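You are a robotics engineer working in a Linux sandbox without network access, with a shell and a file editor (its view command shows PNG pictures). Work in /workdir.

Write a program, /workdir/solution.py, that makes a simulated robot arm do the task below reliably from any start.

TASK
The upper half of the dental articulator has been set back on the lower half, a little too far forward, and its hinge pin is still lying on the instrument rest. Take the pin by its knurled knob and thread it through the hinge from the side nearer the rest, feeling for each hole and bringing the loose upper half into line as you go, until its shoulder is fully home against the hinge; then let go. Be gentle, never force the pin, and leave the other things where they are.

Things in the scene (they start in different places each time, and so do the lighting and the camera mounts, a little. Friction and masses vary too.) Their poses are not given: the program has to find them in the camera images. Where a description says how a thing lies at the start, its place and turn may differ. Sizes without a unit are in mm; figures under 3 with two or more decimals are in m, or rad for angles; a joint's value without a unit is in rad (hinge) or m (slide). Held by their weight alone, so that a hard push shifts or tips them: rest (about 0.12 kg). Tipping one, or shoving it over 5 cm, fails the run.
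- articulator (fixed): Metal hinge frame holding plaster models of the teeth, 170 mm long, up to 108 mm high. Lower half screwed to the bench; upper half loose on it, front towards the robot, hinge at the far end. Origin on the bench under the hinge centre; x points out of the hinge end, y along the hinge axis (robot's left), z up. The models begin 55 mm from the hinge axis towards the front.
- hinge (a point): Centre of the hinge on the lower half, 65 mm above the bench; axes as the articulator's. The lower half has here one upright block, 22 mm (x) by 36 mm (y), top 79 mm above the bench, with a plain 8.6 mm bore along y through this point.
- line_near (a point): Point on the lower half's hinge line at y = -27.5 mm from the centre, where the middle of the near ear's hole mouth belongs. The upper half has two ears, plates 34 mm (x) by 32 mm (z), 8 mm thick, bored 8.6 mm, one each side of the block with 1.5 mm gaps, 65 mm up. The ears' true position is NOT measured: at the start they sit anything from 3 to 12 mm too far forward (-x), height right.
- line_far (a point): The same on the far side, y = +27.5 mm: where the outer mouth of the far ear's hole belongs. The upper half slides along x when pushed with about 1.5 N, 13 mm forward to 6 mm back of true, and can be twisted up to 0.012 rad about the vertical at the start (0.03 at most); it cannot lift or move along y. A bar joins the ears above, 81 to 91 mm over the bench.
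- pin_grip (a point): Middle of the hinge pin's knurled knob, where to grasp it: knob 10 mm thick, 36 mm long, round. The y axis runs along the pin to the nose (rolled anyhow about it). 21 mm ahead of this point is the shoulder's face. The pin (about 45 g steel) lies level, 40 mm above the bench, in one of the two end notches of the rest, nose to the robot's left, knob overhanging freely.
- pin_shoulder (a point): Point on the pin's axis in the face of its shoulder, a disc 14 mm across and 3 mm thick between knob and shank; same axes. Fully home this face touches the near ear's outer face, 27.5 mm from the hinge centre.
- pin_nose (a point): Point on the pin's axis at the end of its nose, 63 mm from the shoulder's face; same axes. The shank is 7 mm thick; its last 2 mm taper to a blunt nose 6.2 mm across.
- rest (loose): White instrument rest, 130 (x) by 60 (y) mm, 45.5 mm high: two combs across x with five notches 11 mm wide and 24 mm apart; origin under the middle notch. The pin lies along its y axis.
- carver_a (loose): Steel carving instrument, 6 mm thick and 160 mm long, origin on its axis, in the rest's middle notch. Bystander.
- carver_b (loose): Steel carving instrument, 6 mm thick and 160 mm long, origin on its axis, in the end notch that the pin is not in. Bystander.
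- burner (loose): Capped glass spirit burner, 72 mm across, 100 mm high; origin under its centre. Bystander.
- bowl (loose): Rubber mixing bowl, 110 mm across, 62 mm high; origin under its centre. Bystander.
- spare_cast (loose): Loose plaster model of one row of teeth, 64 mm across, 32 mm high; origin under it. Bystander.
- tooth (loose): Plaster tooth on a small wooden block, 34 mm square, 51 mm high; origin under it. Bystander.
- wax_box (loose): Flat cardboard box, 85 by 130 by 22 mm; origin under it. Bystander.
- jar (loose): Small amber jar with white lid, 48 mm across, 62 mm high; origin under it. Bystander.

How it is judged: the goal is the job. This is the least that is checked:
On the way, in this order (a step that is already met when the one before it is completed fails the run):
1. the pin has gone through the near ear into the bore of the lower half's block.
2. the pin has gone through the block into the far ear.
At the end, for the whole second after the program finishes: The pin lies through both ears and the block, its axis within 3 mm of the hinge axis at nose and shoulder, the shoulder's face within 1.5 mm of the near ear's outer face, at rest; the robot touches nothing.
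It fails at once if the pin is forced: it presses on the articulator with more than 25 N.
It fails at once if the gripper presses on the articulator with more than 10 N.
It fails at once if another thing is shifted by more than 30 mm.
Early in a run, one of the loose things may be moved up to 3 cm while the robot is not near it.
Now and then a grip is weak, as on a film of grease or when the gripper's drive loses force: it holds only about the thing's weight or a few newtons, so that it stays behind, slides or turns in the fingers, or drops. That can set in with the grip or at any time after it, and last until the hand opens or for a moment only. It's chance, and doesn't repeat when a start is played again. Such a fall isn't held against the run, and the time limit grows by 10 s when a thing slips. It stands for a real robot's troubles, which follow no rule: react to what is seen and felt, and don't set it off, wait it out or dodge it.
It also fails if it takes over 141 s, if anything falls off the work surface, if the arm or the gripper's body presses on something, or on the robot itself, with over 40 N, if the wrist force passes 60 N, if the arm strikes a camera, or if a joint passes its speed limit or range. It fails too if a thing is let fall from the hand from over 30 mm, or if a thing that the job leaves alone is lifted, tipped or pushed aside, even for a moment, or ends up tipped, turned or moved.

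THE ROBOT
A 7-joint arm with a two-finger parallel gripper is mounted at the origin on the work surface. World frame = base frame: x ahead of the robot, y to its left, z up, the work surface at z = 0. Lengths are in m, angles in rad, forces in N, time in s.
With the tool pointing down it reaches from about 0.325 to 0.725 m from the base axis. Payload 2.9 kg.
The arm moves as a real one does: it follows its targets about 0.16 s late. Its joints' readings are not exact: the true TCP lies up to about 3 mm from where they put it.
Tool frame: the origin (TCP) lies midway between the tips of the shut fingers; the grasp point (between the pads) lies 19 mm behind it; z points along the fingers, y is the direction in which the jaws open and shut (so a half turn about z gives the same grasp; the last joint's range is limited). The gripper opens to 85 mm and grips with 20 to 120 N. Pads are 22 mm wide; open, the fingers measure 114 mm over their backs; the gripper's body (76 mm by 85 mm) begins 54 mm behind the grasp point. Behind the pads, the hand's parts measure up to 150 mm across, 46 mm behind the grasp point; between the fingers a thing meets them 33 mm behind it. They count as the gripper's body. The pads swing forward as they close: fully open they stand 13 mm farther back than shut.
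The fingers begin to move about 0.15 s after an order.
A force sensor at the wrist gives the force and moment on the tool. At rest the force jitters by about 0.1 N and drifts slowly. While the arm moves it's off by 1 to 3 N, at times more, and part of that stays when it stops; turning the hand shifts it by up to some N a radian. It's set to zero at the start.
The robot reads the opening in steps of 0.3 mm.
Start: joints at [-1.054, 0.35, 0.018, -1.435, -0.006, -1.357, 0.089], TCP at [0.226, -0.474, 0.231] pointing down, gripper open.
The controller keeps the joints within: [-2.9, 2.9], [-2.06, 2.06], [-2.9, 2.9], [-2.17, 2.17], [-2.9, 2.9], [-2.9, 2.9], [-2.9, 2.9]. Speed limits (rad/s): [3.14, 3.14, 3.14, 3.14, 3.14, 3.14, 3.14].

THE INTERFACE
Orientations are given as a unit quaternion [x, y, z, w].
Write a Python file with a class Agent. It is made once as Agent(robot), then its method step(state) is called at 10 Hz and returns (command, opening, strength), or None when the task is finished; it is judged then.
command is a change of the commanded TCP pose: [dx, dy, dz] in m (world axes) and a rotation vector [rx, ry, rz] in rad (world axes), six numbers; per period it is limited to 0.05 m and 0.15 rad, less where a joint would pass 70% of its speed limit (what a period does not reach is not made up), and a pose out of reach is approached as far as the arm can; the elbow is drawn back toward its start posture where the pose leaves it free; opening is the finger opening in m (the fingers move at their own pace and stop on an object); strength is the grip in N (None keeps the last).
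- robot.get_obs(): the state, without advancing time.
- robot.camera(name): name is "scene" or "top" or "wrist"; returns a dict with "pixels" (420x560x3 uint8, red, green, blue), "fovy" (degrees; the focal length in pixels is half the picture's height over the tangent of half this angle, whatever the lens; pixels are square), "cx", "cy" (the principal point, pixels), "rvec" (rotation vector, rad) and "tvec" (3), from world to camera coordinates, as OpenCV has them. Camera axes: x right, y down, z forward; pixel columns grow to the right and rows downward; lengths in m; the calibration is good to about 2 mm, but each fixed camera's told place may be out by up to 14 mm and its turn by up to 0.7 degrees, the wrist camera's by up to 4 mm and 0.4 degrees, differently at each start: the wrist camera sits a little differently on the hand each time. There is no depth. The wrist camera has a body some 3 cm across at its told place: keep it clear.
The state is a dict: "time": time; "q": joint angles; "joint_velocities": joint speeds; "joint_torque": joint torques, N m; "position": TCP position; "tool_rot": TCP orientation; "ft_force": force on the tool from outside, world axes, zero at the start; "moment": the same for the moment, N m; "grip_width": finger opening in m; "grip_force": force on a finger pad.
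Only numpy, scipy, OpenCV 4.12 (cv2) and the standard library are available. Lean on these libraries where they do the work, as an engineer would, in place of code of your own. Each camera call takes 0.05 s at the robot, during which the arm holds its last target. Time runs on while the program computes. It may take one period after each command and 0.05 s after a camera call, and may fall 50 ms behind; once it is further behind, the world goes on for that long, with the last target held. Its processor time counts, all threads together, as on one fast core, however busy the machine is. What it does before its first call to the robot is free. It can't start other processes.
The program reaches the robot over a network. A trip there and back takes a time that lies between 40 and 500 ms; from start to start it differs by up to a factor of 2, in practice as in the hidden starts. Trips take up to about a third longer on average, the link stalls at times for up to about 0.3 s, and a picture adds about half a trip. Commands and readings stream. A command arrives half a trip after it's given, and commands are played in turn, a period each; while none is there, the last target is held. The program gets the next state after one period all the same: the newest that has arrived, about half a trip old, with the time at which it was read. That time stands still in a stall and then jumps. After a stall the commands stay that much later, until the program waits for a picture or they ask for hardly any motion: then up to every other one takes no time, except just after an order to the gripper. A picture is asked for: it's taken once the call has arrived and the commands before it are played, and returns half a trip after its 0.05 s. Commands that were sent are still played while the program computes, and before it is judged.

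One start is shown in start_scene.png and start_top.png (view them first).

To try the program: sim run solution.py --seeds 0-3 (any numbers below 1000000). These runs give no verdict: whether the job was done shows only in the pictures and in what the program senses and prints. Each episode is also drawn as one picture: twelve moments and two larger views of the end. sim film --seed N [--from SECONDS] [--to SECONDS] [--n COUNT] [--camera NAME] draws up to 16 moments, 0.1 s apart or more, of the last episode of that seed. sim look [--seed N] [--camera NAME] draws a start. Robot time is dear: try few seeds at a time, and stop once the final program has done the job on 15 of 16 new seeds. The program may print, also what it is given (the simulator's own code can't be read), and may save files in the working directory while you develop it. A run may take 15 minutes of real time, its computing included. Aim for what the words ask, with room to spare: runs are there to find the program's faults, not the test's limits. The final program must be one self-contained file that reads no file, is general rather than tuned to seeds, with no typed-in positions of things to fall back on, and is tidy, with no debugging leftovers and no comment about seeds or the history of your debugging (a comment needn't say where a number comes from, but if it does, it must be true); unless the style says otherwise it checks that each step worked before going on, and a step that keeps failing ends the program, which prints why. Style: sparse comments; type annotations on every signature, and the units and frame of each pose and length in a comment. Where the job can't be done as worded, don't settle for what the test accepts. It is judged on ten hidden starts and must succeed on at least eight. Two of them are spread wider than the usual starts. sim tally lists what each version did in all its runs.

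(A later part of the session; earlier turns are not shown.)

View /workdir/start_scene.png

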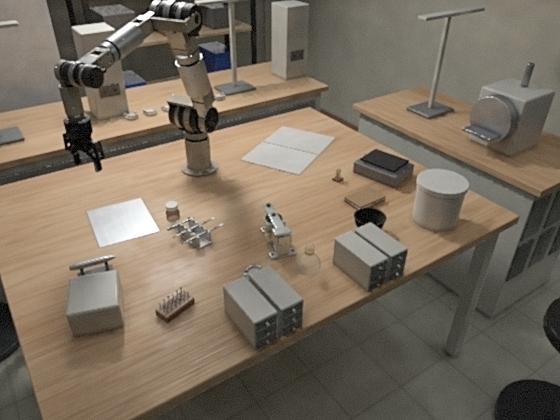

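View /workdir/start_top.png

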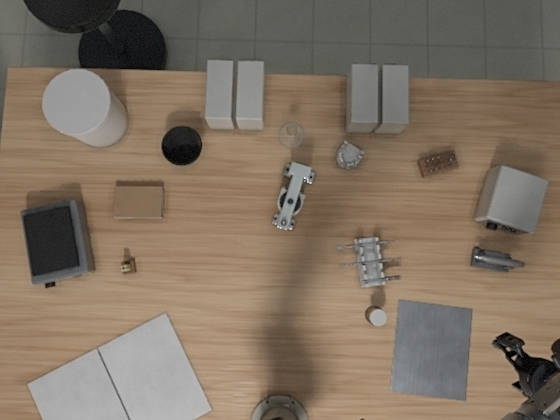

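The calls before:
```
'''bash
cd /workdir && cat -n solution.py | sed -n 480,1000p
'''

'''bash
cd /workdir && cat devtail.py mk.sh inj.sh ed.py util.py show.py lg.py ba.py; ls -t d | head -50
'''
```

```text
   480	        """A wrist picture and the tool's pose when it was taken."""
   481	        view = View(self.robot.camera("wrist"), self.mount_error)
   482	        self.state = self.robot.get_obs()
   483	        return view, view.told @ self.mount.inv()
   484	
   485	    def send(self, target: Pose) -> Steps[None]:
   486	        change = np.r_[target.p - self.target.p, Rotation.from_matrix(target.r @ self.target.r.T).as_rotvec()]
   487	        self.target = target
   488	        yield change, self.opening, self.strength
   489	        if self.holding and self.state["grip_width"] < 3 * MM:
   490	            raise Slip("the pin has dropped")
   491	
   492	    def wait(self, periods: int) -> Steps[None]:
   493	        for _ in range(periods):
   494	            yield from self.send(self.target)
   495	
   496	    def tare(self) -> Steps[None]:
   497	        samples = []
   498	        for _ in range(3):
   499	            yield from self.wait(1)
   500	            samples.append(self.state["ft_force"])
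   501	        self.force_zero = np.mean(samples, axis=0)
   502	
   503	    def settle(self, tolerance: float, periods: int = 25) -> Steps[None]:
   504	        """Wait until the tool stays within tolerance (m) of its target."""
   505	        calm = 0
   506	        for _ in range(periods):
   507	            yield from self.wait(1)
   508	            calm = calm + 1 if np.linalg.norm(self.pose().p - self.target.p) < tolerance else 0
   509	            if calm == 3:
   510	                return
   511	
   512	    def move(self, goal: Pose, speed: float = 0.3, force_limit: float = np.inf) -> Steps[bool]:
   513	        """Go to goal smoothly, at up to speed (m/s); stop short if the force passes force_limit (N)."""
   514	        def coordinates(pose: Pose) -> Array:
   515	            # Yaw is counted from straight outwards, which keeps the last joint inside its range.
   516	            yaw, pitch, roll = Rotation.from_matrix(pose.r @ flip).as_euler("ZYX")
   517	            return np.r_[pose.p, bearing(pose.p) + wrap(yaw - bearing(pose.p)), pitch, roll]
   518	
   519	        flip = turn(X * np.pi)
   520	        start = coordinates(self.target)
   521	        way = coordinates(goal) - start
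   522	        distance, angle = np.linalg.norm(way[:3]), np.linalg.norm(way[3:])
   523	        duration = max(distance / speed * 1.57, angle / 1.2 * 1.57, 0.3 + np.sqrt(distance / 0.08))
   524	        for phase in np.linspace(0, np.pi, int(duration / PERIOD) + 2)[1:]:
   525	            now = start + way * (1 - np.cos(phase)) / 2
   526	            yield from self.send(Pose(now[:3], Rotation.from_euler("ZYX", now[3:]).as_matrix() @ flip))
   527	            if np.linalg.norm(self.force()) > force_limit:
   528	                yield from self.move(self.pose().shifted(-unit(way[:3] + 1e-9) * 2 * MM))
   529	                return False
   530	        return True
   531	
   532	    def set_fingers(self, opening: float) -> Steps[None]:
   533	        """Open or close to opening (m) and wait until the fingers have stopped."""
   534	        self.opening, self.holding = opening, False
   535	        for _ in range(25):
   536	            width = self.state["grip_width"]
   537	            yield from self.wait(1)
   538	            now = self.state["grip_width"]
   539	            gripping = opening == SHUT and self.state["grip_force"] > 0.8 * self.strength
   540	            if abs(now - width) < 0.5 * MM and (gripping or abs(now - opening) < 2 * MM):
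   541	                return
   542	
   543	    def release(self, along: Array) -> Steps[None]:
   544	        """Open the fingers. A loaded arm would spring forward (along, world), so it first eases off."""
   545	        load = max(0.0, -self.force() @ along)
   546	        self.holding = False
   547	        yield from self.send(Pose(self.pose().p - along * min(0.5 * load, 3.0) * MM, self.target.r))
   548	        yield from self.wait(3)
   549	        yield from self.set_fingers(AJAR)
   550	
   551	
   552	class Agent:
   553	    def __init__(self, robot: Any) -> None:
   554	        self.robot = robot
   555	        self.arm = Arm(robot)
   556	        self.top: View
   557	        self.articulator: Articulator
   558	        self.measured = False                         # whether the wrist camera has seen the articulator
   559	        self.jar_in_way = False                       # whether the jar stands where the hand must pass
   560	        self.held = FREE_GRASP.inv()                  # pin in the tool frame
   561	        self.plan = self.run()
   562	
   563	    def step(self, state: dict[str, Any]) -> Command | None:
   564	        self.arm.state = state
   565	        return next(self.plan, None)
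   566	
   567	    def report(self, text: str) -> None:
   568	        print(f"{self.arm.state['time']:6.1f} s  {text}")
   569	
   570	    def run(self) -> Steps[None]:
   571	        try:
   572	            rest = yield from self.survey()
   573	            pin = yield from self.find_on_rest(rest)
   574	            yield from self.fit_hinge(pin)
   575	            yield from self.arm.move(self.arm.target.nudged(np.r_[0, 0, -0.05, 0, 0, 0]), 0.08)
   576	            yield from self.arm.settle(2 * MM)
   577	            self.report("done: the pin is home")
   578	        except Failure as failure:
   579	            self.report(f"giving up: {failure}")
   580	
   581	    def fit_hinge(self, pin: Pose) -> Steps[None]:
   582	        """Pick pin (world) up, thread it and let go, starting over from wherever a slip leaves it."""
   583	        allowed = 0.9 * MM
   584	        for _ in range(6):
   585	            try:
   586	                yield from self.pick(pin)
   587	                seat = yield from self.thread()
   588	                pin = yield from self.let_go()
   589	            except Slip as slip:
   590	                self.report(f"slip: {slip}")
   591	                pin = yield from self.recover()
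   592	                continue
   593	            gap = seat - self.articulator.mouth().inv().at(pin.at(NOSE))[1]
   594	            self.report(f"let go; the pin is {gap / MM:.1f} mm short of where it was felt to seat")
   595	            if gap < allowed:
   596	                return
   597	            # Part of this figure is only the hand springing back, which seating it again cannot remove.
   598	            allowed = 1.2 * MM
   599	        raise Failure("the pin keeps slipping or will not stay home")
   600	
   601	    # Finding things
   602	
   603	    def survey(self) -> Steps[Pose]:
   604	        """Calibrate the wrist camera, find the articulator roughly, and return the rest (world)."""
   605	        arm = self.arm
   606	        view, _ = arm.look()
   607	        arm.target = tool = arm.pose()
   608	        arm.mount = tool.inv() @ view.told
   609	        # The controller's own target may differ from the first reading; a small move brings them together.
   610	        yield from arm.send(tool.shifted(2 * MM * Z))
   611	        self.top = View(self.robot.camera("top"), np.zeros(6))
   612	        error, agree = fit(view, lambda x: placed(FINGER_EDGES, view.told @ view.told.nudged(x).inv() @ tool),
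   613	                           np.array([0.004, 0.004, 0.004, 1e-4, 1e-4, 0.01]), (12, 8, 4, 2))
   614	        if agree.mean() < 0.6:
   615	            raise Failure("the fingertips cannot be seen in the wrist picture")
   616	        arm.mount_error = error
   617	
   618	        rest = self.read_top_view()
   619	        yield from arm.wait(12)
   620	        arm.target = arm.pose()
   621	        return rest
   622	
   623	    def read_top_view(self) -> Pose:
   624	        """Place the articulator and the jar roughly, and return the rest (world)."""
   625	        def find(name: str, image: Array, patches: Sequence[Patch], height: float) -> Pose:
   626	            score, pose = search_plan(top, image, patches, self.workspace(height), 0.45, 3 * MM,
   627	                                      np.arange(-0.96, 0.97, 0.08))
   628	            if score < 0.4:
   629	                raise Failure(f"no {name} in the top picture")
   630	            return pose
   631	
   632	        def region(outline: Array) -> Array:
   633	            return cv2.fillConvexPoly(np.zeros_like(top.grey), np.int32(top.project(outline)), 1.0)
   634	
   635	        def footprint(pose: Pose, x0: float, x1: float, y: float) -> Array:
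   636	            return region(pose.at(np.array([[x0, -y, 0], [x1, -y, 0], [x1, y, 0], [x0, y, 0]])))
   637	
   638	        top = self.top
   639	        angles = np.linspace(-1.5, 1.5, 30)
   640	        grey = top.grey * region(0.78 * np.c_[np.cos(angles), np.sin(angles), np.zeros(30)])
   641	        upper = find("articulator", top.grey, ARTICULATOR_PLAN, 0.091)
   642	        self.articulator = Articulator(upper.shifted(-0.091 * Z), 0.0, 0.0)
   643	        grey *= 1 - footprint(upper, -0.175, 0.03, 0.045)
   644	        # The rest is busy with detail, which tells it from plain grey sheets beside it.
   645	        detail = cv2.morphologyEx(top.light, cv2.MORPH_GRADIENT, np.ones((7, 7), np.uint8))
   646	        rest = find("instrument rest", grey * np.clip(detail / 0.3, 0, 1), REST_PLAN, 0.025)
   647	        grey *= 1 - footprint(rest, -0.07, 0.07, 0.04)
   648	        base = self.articulator.base
   649	        score, lid = search_plan(top, grey, JAR_PLAN, base.at(np.array([0, -0.11, 0.062])), 0.12, 3 * MM, np.zeros(1))
   650	        x, y, _ = base.inv().at(lid.p)
   651	        self.jar_in_way = bool(score > 0.75 and abs(x) < 0.058 and abs(y + 0.11) < 0.06)
   652	        if self.jar_in_way:
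   653	            self.report("the jar is in the way: going in with the knob raised")
   654	        return rest
   655	
   656	    @staticmethod
   657	    def workspace(height: float) -> Array:
   658	        """The middle of the arm's reach (world, m) at height."""
   659	        return np.array([0.525, 0.0, height])
   660	
   661	    def hover(self, spot: Array, heading: float, lean: float, distance: float) -> Steps[View]:
   662	        """Take a picture with spot (world, m) distance (m) away, clear of the fingers."""
   663	        r = (pin_pose(spot, heading, 0) @ grasp_pose(lean, 0)).r
   664	        ahead = self.arm.mount.at(distance * unit(np.array([0, -0.1, 1])))
   665	        yield from self.arm.move(Pose(spot - r @ ahead, r))
   666	        yield from self.arm.settle(3 * MM)
   667	        return self.arm.look()[0]
   668	
   669	    def find_on_rest(self, rest: Pose) -> Steps[Pose]:
   670	        spot = rest.at(np.array([0, -0.025, 0.015]))
   671	        yaw = bearing(rest.r[:, 0])
   672	        for distance in (0.24, 0.28, 0.21):
   673	            view = yield from self.hover(spot, yaw + np.pi / 2, 0.4, distance)
   674	            pin = find_pin(view, spot, 0.12, [REST_HEIGHT], yaw + np.arange(-0.45, 0.46, 0.09))
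   675	            if pin is not None:
   676	                return pin
   677	        raise Failure("no pin on the rest")
   678	
   679	    def find_fallen(self, place: Array) -> Steps[Pose]:
   680	        """Search the bench around place (world, m) for the pin."""
   681	        arm = self.arm
   682	        arm.opening = WIDE
   683	        yield from arm.move(arm.target.shifted(Z * max(0.0, 0.13 - arm.target.p[2])))
   684	        for dx, dy in ((0, 0), (0, -0.1), (0.11, 0), (-0.11, 0), (0, 0.1), (0.11, -0.13), (-0.11, -0.13), (0, -0.22)):
   685	            spot = np.r_[place[:2] + [dx, dy], BENCH_HEIGHT]
   686	            view = yield from self.hover(spot, np.pi / 2, 0.26, 0.27)
   687	            pin = find_pin(view, spot, 0.16, [BENCH_HEIGHT, 0.03, 0.048], np.arange(0, np.pi, 0.13))
   688	            if pin is None:
   689	                continue
   690	            sightings = []
   691	            for side in (-0.035, 0.035):
   692	                view = yield from self.hover(pin.at(np.array([side, 0.03, 0])), reachable_heading(pin), 0.3, 0.23)
   693	                pin, rating = fit_loose_pin(view, pin)
   694	                if rating > GOOD_FIT:
   695	                    sightings.append((view, pin))
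   696	            if len(sightings) == 2:
   697	                pin = triangulate_pin(sightings)
   698	                self.report(f"the pin lies at {np.round(pin.p, 3)} m, pitched {pitch_of(pin):.2f} rad")
   699	                for height, pitch in ((REST_HEIGHT, 0.0), (BENCH_HEIGHT, BENCH_PITCH)):
   700	                    if abs(pin.p[2] - height) < 8 * MM and abs(pitch_of(pin) - pitch) < 0.08:
   701	                        return pin_pose(pin.p, bearing(pin.r[:, 1]), pitch)
   702	                return pin
   703	        raise Failure("the fallen pin cannot be found")
   704	
   705	    def observe(self) -> None:
   706	        """Update the pin in the hand and the articulator from one wrist picture."""
   707	        view, tool = self.arm.look()
   708	        pin = self.check_grip(view, tool)
   709	        if self.is_engaged(pin):
   710	            # The ear is now seen almost edge on, which tells little about its height.
   711	            sigma, reaches = (0.001, 3e-5, 3e-4, 0.001, 0.003, 0.004), (5, 3, 2)
   712	        elif self.measured:
   713	            sigma, reaches = (0.002, 0.001, 0.002, 0.002, 0.003, 0.004), (6, 3, 2)
   714	        else:
   715	            base = self.articulator.base
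   716	            _, upper = search_plan(view, view.grey, ARTICULATOR_PLAN, base.at(np.array([-0.03, 0, 0.091])), 0.17,
   717	                                   2 * MM, bearing(base.r[:, 0]) + np.arange(-0.2, 0.21, 0.02))
   718	            self.articulator = Articulator(Pose(upper.at(np.array([7.5, 0, -91]) * MM), upper.r), -7.5 * MM, 0.0)
   719	            sigma, reaches = (0.005, 0.004, 0.004, 0.03, 0.004, 0.007), (12, 8, 5, 3, 2)
   720	        self.articulator, count = fit_articulator(view, self.articulator, sigma, reaches, pin)
   721	        if count < 35:
   722	            raise Failure("the articulator cannot be made out in the wrist picture")
   723	        self.measured = True
   724	
   725	    def check_grip(self, view: View, tool: Pose) -> Pose:
   726	        """Follow the pin's place in the hand and return its world pose."""
   727	        pin = tool @ self.held
   728	        now = track_pin(view, pin, not self.is_engaged(pin, -4 * MM))
   729	        shift = pin.inv().at(now.at(NOSE)) - NOSE
   730	        if np.abs(shift).max() > 0.8 * MM:
   731	            self.report(f"the nose has moved in the hand by {np.round(shift / MM, 1)} mm")
   732	            self.held = tool.inv() @ now
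   733	        return now
   734	
   735	    def is_engaged(self, pin: Pose, depth: float = 2 * MM) -> bool:
   736	        """Whether the nose of pin (world) is on the hinge line and past depth (m)."""
   737	        x, y, z = self.articulator.mouth().inv().at(pin.at(NOSE))
   738	        return bool(self.measured and y > depth and abs(x) < 0.02 and abs(z) < 0.01)
   739	
< truncated lines 261-266 >
...P
   746	
   747	        def tool_for(pin: Pose) -> Pose:
   748	            return pin_pose(pin.p, reachable_heading(pin), pitch_of(pin)) @ grasp
   749	
   750	        engaged = self.is_engaged(pin)
   751	        arm.opening, arm.strength = AJAR, GRIP
   752	        if not engaged:
   753	            above = tool_for(pin).shifted(Z * 0.045)
   754	            if arm.target.p[2] > above.p[2] + 0.06:
   755	                yield from arm.move(Pose(np.r_[above.p[:2], arm.target.p[2]], above.r))
   756	            for _ in range(3):
   757	                yield from arm.move(above)
   758	                yield from arm.settle(1.5 * MM)
   759	                pin, rating = fit_loose_pin(arm.look()[0], pin)
   760	                if rating < GOOD_FIT:
   761	                    raise Slip("the pin is not where it was seen")
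   762	                above = tool_for(pin).shifted(Z * 0.045)
   763	                if np.linalg.norm(above.p - arm.target.p) < 8 * MM:
   764	                    break
   765	        yield from arm.tare()
   766	        goal = tool_for(pin)
   767	        clear = yield from arm.move(goal.shifted(Z * 8 * MM), 0.06, 5.0)
   768	        if not (clear and (yield from arm.move(goal, 0.012, 5.0))):
   769	            self.report("the fingers met something on the way to the knob")
   770	        yield from arm.settle(0.6 * MM)
   771	        yield from arm.set_fingers(SHUT)
   772	        if not 5 * MM < arm.state["grip_width"] < 12 * MM:
   773	            raise Slip("the fingers did not close on the knob")
   774	        arm.holding = True
   775	
   776	        view, tool = arm.look()
   777	        local = tool.inv().at(pin.p) * [1, 0, 1]
   778	        pin, agree = fit_pin(view, tool @ Pose(local, grasp.inv().r), (1e-5, 0.002, 0.001, 0.001, 1e-4), (3, 2))
   779	        self.held = tool.inv() @ pin
   780	        if agree[RINGS].sum() < 3 or not (engaged or agree[TIP].any()):
   781	            yield from arm.set_fingers(AJAR)
   782	            raise Slip("the pin shifted as the fingers closed")
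   783	        self.report(f"gripped with {arm.state['grip_force']:.0f} N")
   784	        if not engaged:
   785	            yield from self.lift()
   786	
   787	    def lift(self) -> Steps[None]:
   788	        """Raise the pin a little, see that it came along, then take it to carrying height."""
   789	        arm = self.arm
   790	        start, held = arm.target, self.held
   791	        try:
   792	            yield from arm.move(start.shifted(Z * 8 * MM))
   793	            yield from arm.settle(2 * MM)
   794	            self.check_grip(*arm.look())
   795	            if np.linalg.norm(self.held.at(NOSE) - held.at(NOSE)) > 2.5 * MM:
   796	                raise Slip("the pin stayed behind")
   797	        except Slip:
   798	            if arm.state["grip_width"] > 3 * MM:
   799	                yield from arm.move(start.shifted(Z * MM), force_limit=6.0)
   800	                yield from arm.settle(MM, 12)
   801	            yield from arm.set_fingers(AJAR)
   802	            self.held = held
   803	            raise
   804	        yield from arm.move(arm.target.shifted(Z * (CARRY_HEIGHT - (arm.target @ self.held).p[2])), 0.2)
   805	
   806	    def recover(self) -> Steps[Pose]:
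   807	        """Get the pin out of the hand safely and find it again (world)."""
   808	        arm = self.arm
   809	        pin = arm.pose() @ self.held
   810	        gripped = arm.holding and arm.state["grip_width"] > 3 * MM
   811	        arm.holding = False
   812	        if self.is_engaged(pin):
   813	            if gripped and self.nose()[1] < BLOCK_FACE:
   814	                # The ear only holds the pin by itself when the nose is right through.
   815	                yield from self.push(np.array([self.articulator.near_ear(), 0, 0]), BLOCK_FACE + 3 * MM, 0.004)
   816	            try:
   817	                return (yield from self.let_go())
   818	            except Slip:
   819	                pass
   820	        elif gripped:
   821	            yield from self.lay_down()
   822	            pin = arm.pose() @ self.held
   823	        else:
   824	            yield from arm.set_fingers(AJAR)
   825	        return (yield from self.find_fallen(pin.at(0.02 * Y)))
   826	
   827	    def clear_spot(self) -> Array:
   828	        """A bare patch of bench (world, m) close to the hand."""
   829	        half, scale, centre = 0.45, 5 * MM, self.workspace(0.02)
   830	        bare = self.top.plan(self.top.grey, centre, half, scale) < 0.3
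   831	        room = cv2.distanceTransform(np.uint8(bare), cv2.DIST_L2, 5) * scale
   832	        spots = centre[:2] + np.stack(np.indices(room.shape)[::-1], axis=-1) * scale - half
   833	        merit = np.minimum(room, 0.11) - 0.1 * np.linalg.norm(spots - self.arm.target.p[:2], axis=-1)
   834	        merit[np.abs(np.linalg.norm(spots, axis=-1) - 0.5) > 0.12] = -np.inf
   835	        return np.r_[spots.reshape(-1, 2)[np.argmax(merit)], 0]
   836	
   837	    def lay_down(self) -> Steps[None]:
   838	        """Lay a pin that may be hanging from the fingers on the bench, trailing its nose."""
   839	        arm = self.arm
   840	        spot = self.clear_spot()
   841	
   842	        def tool_at(back: float, height: float) -> Pose:
   843	            return pin_pose(spot - back * Y + height * Z, np.pi / 2, 0) @ FREE_GRASP
   844	
   845	        yield from arm.move(arm.target.shifted(Z * max(0.0, CARRY_HEIGHT - arm.target.p[2])))
   846	        yield from arm.move(tool_at(-0.035, CARRY_HEIGHT + 0.01))
   847	        arm.strength = SOFT_GRIP
   848	        yield from arm.move(tool_at(-0.035, 0.095))
   849	        yield from arm.tare()
   850	        for angle in np.linspace(0, np.arccos(0.022 / 0.095), 45):
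   851	            yield from arm.send(tool_at(0.085 * np.sin(angle) - 0.035, 0.095 * np.cos(angle)))
   852	            if np.linalg.norm(arm.force()) > 15:
   853	                break
   854	        yield from arm.settle(2 * MM, 12)
   855	        yield from arm.set_fingers(AJAR)
   856	
   857	    def let_go(self) -> Steps[Pose]:
   858	        """Release the pin in the hinge and return its pose as then seen (world)."""
   859	        arm = self.arm
   860	        mouth = self.articulator.mouth()
   861	        x, depth, z = self.nose()
   862	        yield from arm.release(mouth.r[:, 1])
   863	        yield from arm.settle(MM, 8)
   864	        view, _ = arm.look()
   865	        # The pin drops to the floor of the hole, and sags about the mouth unless it is well into the block.
   866	        deep = depth > 0.03
   867	        floor = np.array([x if deep else self.articulator.near_ear(), 0, z * deep - 0.8 * MM])
   868	        guesses = [mouth @ Pose(floor, turn(X * sag)) @ Pose((depth + slide) * Y - NOSE, np.eye(3))
   869	                   for slide in np.arange(-12, 4) * MM for sag in ([0.0] if deep else np.arange(0, 0.35, 0.05))]
   870	        pin = max(guesses, key=lambda guess: knob_support(view, guess))
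   871	        sigma = (0.002, 0.002, 1e-5, 1e-4, 0.002) if deep else (0.003, 0.002, 0.002, 0.02, 0.03)
   872	        pin, agree = fit_pin(view, pin, sigma, (6, 3, 2) if not deep else (3, 2),
   873	                             pin_edges(Z)[:, 1] < max(NOSE[1] - depth - 8 * MM, 16 * MM))
   874	        if agree[RINGS].sum() < 6:
   875	            raise Slip("the pin has left the hinge")
   876	        return pin
   877	
   878	    # Threading
   879	
   880	    def nose(self) -> Array:
   881	        """The nose in the mouth frame (m)."""
   882	        return (self.articulator.mouth().inv() @ self.arm.pose() @ self.held).at(NOSE)
   883	
   884	    def tool_with_nose_at(self, nose: Array) -> Pose:
   885	        """The tool (world) with the pin along the hinge line and its nose at nose (mouth frame, m)."""
   886	        # Over the jar the pin slopes as far as its room in the holes allows.
   887	        slope = min(0.13, 1.1 * MM / max(nose[1], MM)) * np.clip((0.045 - nose[1]) / 0.015, 0, 1) * self.jar_in_way
   888	        return self.articulator.mouth() @ Pose(nose, turn(-X * slope)) @ Pose(-NOSE, np.eye(3)) @ self.held.inv()
   889	
   890	    def aim(self) -> Array:
   891	        """Where the arm's target puts the nose (mouth frame, m)."""
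   892	        return (self.articulator.mouth().inv() @ self.arm.target @ self.held).at(NOSE)
   893	
   894	    def load(self) -> Array:
   895	        """Force on the pin (N, mouth axes)."""
   896	        return self.arm.force() @ self.articulator.mouth().r
   897	
   898	    def place_nose(self, nose: Array, speed: float = 0.05) -> Steps[None]:
   899	        """Put the nose at nose (mouth frame, m); a hard knock on the way ends the job."""
   900	        if not (yield from self.arm.move(self.tool_with_nose_at(nose), speed, 14.0)):
   901	            raise Failure("the hand has met something beside the hinge")
   902	        yield from self.arm.settle(0.5 * MM, 15)
   903	
   904	    def push(self, aim: Array, depth: float, speed: float) -> Steps[bool]:
   905	        """Advance the nose along the line through aim (mouth frame, m) to depth (m); False if it is stopped.
   906	
   907	        The arm is springy, so keeping its target only a little ahead of the last reading bounds the
   908	        force however late the readings are. Within the bore, aim yields to side forces.
   909	        """
   910	        aim[1] = self.aim()[1]
   911	        best, stuck, pressed = -np.inf, 0, 0
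   912	        while stuck < 25 and pressed < 8:
   913	            nose, load = self.nose(), self.load()
   914	            best, stuck = (nose[1], 0) if nose[1] > best + 0.3 * MM else (best, stuck + 1)
   915	            if -load[1] > TOUCH or np.hypot(load[0], load[2]) > SIDE_LOAD:
   916	                # Lean on it for a moment: on the rim of a hole the nose slips in.
   917	                aim[1] = nose[1] + 0.3 * MM
   918	                pressed += 1
   919	            elif nose[1] > depth - 2 * MM and aim[1] >= depth:
   920	                return True
   921	            else:
   922	                lead, allowed = aim[1] - nose[1], 2 * MM + speed * 0.4
   923	                rate = speed if lead < allowed else 1.5 * MM * (lead < allowed + 1.5 * MM)
   924	                aim[1] = min(aim[1] + rate * PERIOD, depth)
   925	            if nose[1] > IN_BLOCK:
   926	                aim[::2] += 0.03 * MM * np.clip(load[::2] - np.clip(load[::2], -1.5, 1.5), -3, 3)
   927	            yield from self.arm.send(self.tool_with_nose_at(aim))
   928	        aim[1] = self.nose()[1]
   929	        yield from self.arm.send(self.tool_with_nose_at(aim))
   930	        return False
   931	
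   932	    def thread(self) -> Steps[float]:
   933	        """Take the gripped pin home from wherever it is; returns the depth (m) at which it seated."""
   934	        if self.is_engaged(self.arm.pose() @ self.held):
   935	            if self.nose()[1] < 0.03:
   936	                yield from self.place_nose(self.nose() * [1, 1, 0], 0.015)
   937	        else:
   938	            yield from self.approach()
   939	            yield from self.enter_ear()
   940	        if self.nose()[1] < IN_BLOCK - 2 * MM:
   941	            yield from self.enter_block()
   942	        return (yield from self.drive_home())
   943	
   944	    def approach(self) -> Steps[None]:
   945	        """Carry the pin over, look with bare bench behind the nose, and come down towards the near ear."""
   946	        arm = self.arm
   947	        above = CARRY_HEIGHT - MOUTH[2]
   948	        yield from arm.move(self.tool_with_nose_at(np.array([0.045, -0.025, above])))
   949	        yield from arm.settle(2 * MM)
   950	        self.observe()
   951	        yield from arm.move(self.tool_with_nose_at(np.array([self.articulator.near_ear(), -0.014, 0.04])), 0.15)
   952	        if not (yield from arm.move(self.tool_with_nose_at(np.array([self.articulator.near_ear(), -0.012, 0.012])), 0.05, 6.0)):
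   953	            raise Failure("something is in the way beside the hinge")
   954	
   955	    def sight_hole(self) -> Steps[None]:
   956	        """Look from where the nose stands out against the ear's face, just below the hole."""
   957	        level = self.tool_with_nose_at(STANDOFF * Y)
   958	        ray = (self.articulator.mouth().at(STANDOFF * Y) - (level @ self.arm.mount).p) @ self.articulator.mouth().r
   959	        rise = np.clip(STANDOFF * ray[2] / ray[1] - 12 * MM, 0, 0.03)
   960	        yield from self.place_nose(np.array([self.articulator.near_ear(), STANDOFF, rise]), 0.02)
   961	        self.observe()
   962	
   963	    def enter_ear(self) -> Steps[None]:
   964	        for dx, dz in np.array([(0, 0), (0, 1.4), (0, -1.4), (0, 2.8), (0, -2.8), (1.4, 0), (-1.4, 0)]) * MM:
   965	            yield from self.sight_hole()
   966	            aim = np.array([self.articulator.near_ear() + dx, STANDOFF, dz])
   967	            yield from self.place_nose(aim, 0.02)
   968	            yield from self.arm.tare()
   969	            yield from self.push(aim, IN_EAR, 0.004)
   970	            yield from self.arm.wait(2)
   971	            self.observe()
   972	            if self.nose()[1] > 3 * MM:
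   973	                self.report(f"in the near ear, {-self.articulator.near_ear() / MM:.1f} mm too far forward")
   974	                return
   975	            self.report("the nose met the ear's face")
   976	            yield from self.arm.move(self.tool_with_nose_at(np.array([aim[0], STANDOFF, dz])))
   977	        raise Failure("the near ear's hole cannot be found")
   978	
   979	    def line_up(self, height: float) -> Steps[None]:
   980	        """With the nose in the near ear at height (mouth frame z, m), slide the upper half into line."""
   981	        for _ in range(4):
   982	            error = self.articulator.far_ear()
   983	            if abs(error) < 0.6 * MM:
   984	                return
   985	            ear = self.articulator.near_ear()
   986	            before = self.nose()[0]
   987	            x = ear - error - np.sign(error) * np.clip(-np.sign(error) * (before - ear), PLAY, 4 * MM)
   988	            yield from self.arm.move(self.tool_with_nose_at(np.array([x, IN_EAR, height])), 0.006, 12.0)
   989	            yield from self.arm.settle(0.6 * MM, 14)
   990	            # The upper half has come along with the nose.
   991	            slide = self.articulator.slide + np.clip(ear, self.nose()[0] - PLAY, self.nose()[0] + PLAY) - ear
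   992	            self.articulator = Articulator(self.articulator.base, slide, self.articulator.twist)
   993	            self.observe()
   994	            self.report(f"ears at {self.articulator.near_ear() / MM:.1f} and {self.articulator.far_ear() / MM:.1f} mm")
   995	        if abs(self.articulator.far_ear()) > 1.5 * MM:
   996	            raise Slip("the upper half does not follow the pin")
   997	
   998	    def enter_block(self) -> Steps[None]:
   999	        height = self.aim()[2]
  1000	        yield from self.line_up(height)
```

```text

import pickle as _pk, time as _tm, os as _os
_Base=Agent
class _Rob:
    def __init__(s,r,rec): s.r=r; s.rec=rec
    def get_obs(s): return s.r.get_obs()
    def camera(s,n):
        c=s.r.camera(n); a=s.ag
        s.rec['shots'].append(dict(c,name=n,st=s.r.get_obs(),me=a.arm.mount_error.copy(),held=(a.held.p,a.held.r))); return c
_REC={'shots':[],'log':[],'fits':[]}
_fit=fit
def fit(view,model,sigma,reaches,usable=True):
    x,ok=_fit(view,model,sigma,reaches,usable); _REC['fits'].append((len(_REC['shots'])-1,view.project(model(x)[:,:3]),ok,x)); return x,ok
class Agent(_Base):
    def __init__(s,robot):
        r=_Rob(robot,_REC); r.ag=s; super().__init__(r); s.id=None
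    def observe(s):
        super().observe(); a=s.articulator; m=a.mouth()
        print('        obs#%d mouth'%(len(_REC['shots'])-1),np.round(m.p*1e3,1),'yaw %.4f slide %.2f tw %.4f n=%d'%(bearing(m.r[:,0]),a.slide*1e3,a.twist,_REC['fits'][-1][2].sum()),'nose',np.round(s.nose()*1e3,1),'F',np.round(s.arm.force()@m.r,1))
    def step(s,st):
        if s.id is None: s.id='%05d'%(int(abs(st['q']).sum()*1e6)%100000); print('id',s.id)
        try: o=super().step(st)
        except Exception:
            import traceback; traceback.print_exc(file=__import__('sys').stdout); o=None
        e=dict(st,cmd=s.arm.target.p,op=s.arm.opening)
        if s.measured:
            m=s.articulator.mouth(); e.update(nose=s.nose(),aim=(m.inv()@s.arm.target@s.held).at(NOSE),F=s.arm.force()@m.r)
        _REC['log'].append(e)
        if o is None or (st['time']>136 and len(_REC['log'])%10==0):
            print('mount',np.round(s.arm.mount_error*1e3,1),np.round(s.arm.mount.p*1e3,1)); _pk.dump(_REC,open('d/r%s.pkl'%s.id,'wb'))
        return o
cat solution.py $1 devtail.py $2 > dev.py
# seed trig delay dur width
(echo; echo "TRIG,DELAY,DUR,WIDTH='$2',$3,$4,$5"; cat inject.py) > inj_$1.py
cat solution.py devtail.py inj_$1.py > dev_$1.py; sim run dev_$1.py --seeds $1 | grep -v 'obs#' | uniq
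import re
class Ed:
    def __init__(s): s.t=open('solution.py').read()
    def rep(s,a,b):
        assert s.t.count(a)==1,(s.t.count(a),a); s.t=s.t.replace(a,b)
    def between(s,a,b,new):
        assert s.t.count(a)==1,(s.t.count(a),a); i=s.t.index(a); j=s.t.index(b,i+1) if b else len(s.t); s.t=s.t[:i]+new+s.t[j:]
    def save(s): open('solution.py','w').write(s.t)
import cv2,numpy as np
def draw(view,rgb,edges,ok,box=None,k=4):
    uv=view.project(edges[:,:3])
    if box is None:
        lo=np.clip(uv.min(0)-15,0,[500,380]).astype(int); hi=np.clip(uv.max(0)+15,40,[560,420]).astype(int); box=(*lo,*(hi-lo))
    x,y,w,h=box
    im=cv2.resize(rgb[y:y+h,x:x+w,::-1],None,fx=k,fy=k,interpolation=cv2.INTER_CUBIC)
    for p,o in zip(uv,ok):
        q=((p-[x,y]+.5)*k-.5); 
        if abs(q).max()<1e4: cv2.circle(im,tuple(int(round(a)) for a in q),2,(0,255,0) if o else (0,0,255),-1)
    return im
def tile(ims,n):
    h=max(i.shape[0] for i in ims); w=max(i.shape[1] for i in ims)
    ims=[cv2.copyMakeBorder(i,0,h-i.shape[0],0,w-i.shape[1],0) for i in ims]
    while len(ims)%n: ims.append(ims[0]*0)
    return np.vstack([np.hstack(ims[i:i+n]) for i in range(0,len(ims),n)])
import pickle,sys,cv2,numpy as np; from util import tile
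r=pickle.load(open(f'd/r{sys.argv[1]}.pkl','rb')); idx=[int(a) for a in sys.argv[2].split(',')]
x,y,w,h,k=[int(a) for a in sys.argv[3].split(',')] if len(sys.argv)>3 else (0,0,560,420,1)
ims=[]
for i in idx:
    im=cv2.resize(r['shots'][i]['pixels'][y:y+h,x:x+w,::-1],None,fx=k,fy=k,interpolation=cv2.INTER_CUBIC)
    last={}
    for j,uv,ok,_ in r['fits']:
        if j==i: last[len(uv)]=(uv,ok)
    for uv,ok in last.values():
        for p,o in zip(uv,ok):
            q=(p-[x,y]+.5)*k-.5
            if abs(q).max()<1e4: cv2.circle(im,tuple(int(round(a)) for a in q),1 if k<3 else 2,(0,255,0) if o else (0,0,255),-1)
    cv2.putText(im,str(i),(5,20),0,.7,(255,255,0),2); ims.append(im)
cv2.imwrite('m.png',tile(ims,max(1,min(len(ims),1800//(w*k)))))
import pickle,sys,numpy as np
np.set_printoptions(precision=1,suppress=True,linewidth=200,floatmode='fixed')
r=pickle.load(open(f'd/r{sys.argv[1]}.pkl','rb')); a,b=map(float,sys.argv[2:4]); n=int(sys.argv[4]) if len(sys.argv)>4 else 2
for e in [e for e in r['log'] if a<=e['time']<=b][::n]:
    if 'aim' in e and len(sys.argv)<6: print('%.1f'%e['time'],e['aim']*1e3,e['nose']*1e3,e['F'],'%.1f %.0f'%(e['grip_width']*1e3,e['grip_force']))
    else: print('%.1f'%e['time'],e['cmd']*1e3,e['position']*1e3,e['ft_force'],'%.1f %.0f'%(e['grip_width']*1e3,e['grip_force']))
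import sys,cv2,pickle,numpy as np; from util import tile
# start top picture next to end top picture and end wrist view
ims=[]
for a in sys.argv[1:]:
    f,k=a.split(':'); im=cv2.imread(f'pics/film_{f}.png'); end=cv2.resize(im[675:,600:],(560,420),interpolation=cv2.INTER_AREA); w=cv2.resize(im[675:,:600],(560,420),interpolation=cv2.INTER_AREA)
    st=pickle.load(open(f'd/r{k}.pkl','rb'))['shots'][1]['pixels'][...,::-1]
    c=lambda i:cv2.resize(np.ascontiguousarray(i[110:350,170:450]),(490,420),interpolation=cv2.INTER_CUBIC)
    ims+=[c(st),c(end),w]
cv2.imwrite('m.png',tile(ims,3))
r23711.pkl
r23605.pkl
r23683.pkl
r23707.pkl
r23710.pkl
r23614.pkl
r23635.pkl
r23694.pkl
r23644.pkl
r23675.pkl
r23778.pkl
r23709.pkl
r23574.pkl
r23677.pkl
r23654.pkl
r23833.pkl
r23693.pkl
e2.pkl
e1.pkl
e0_13807601.pkl
```

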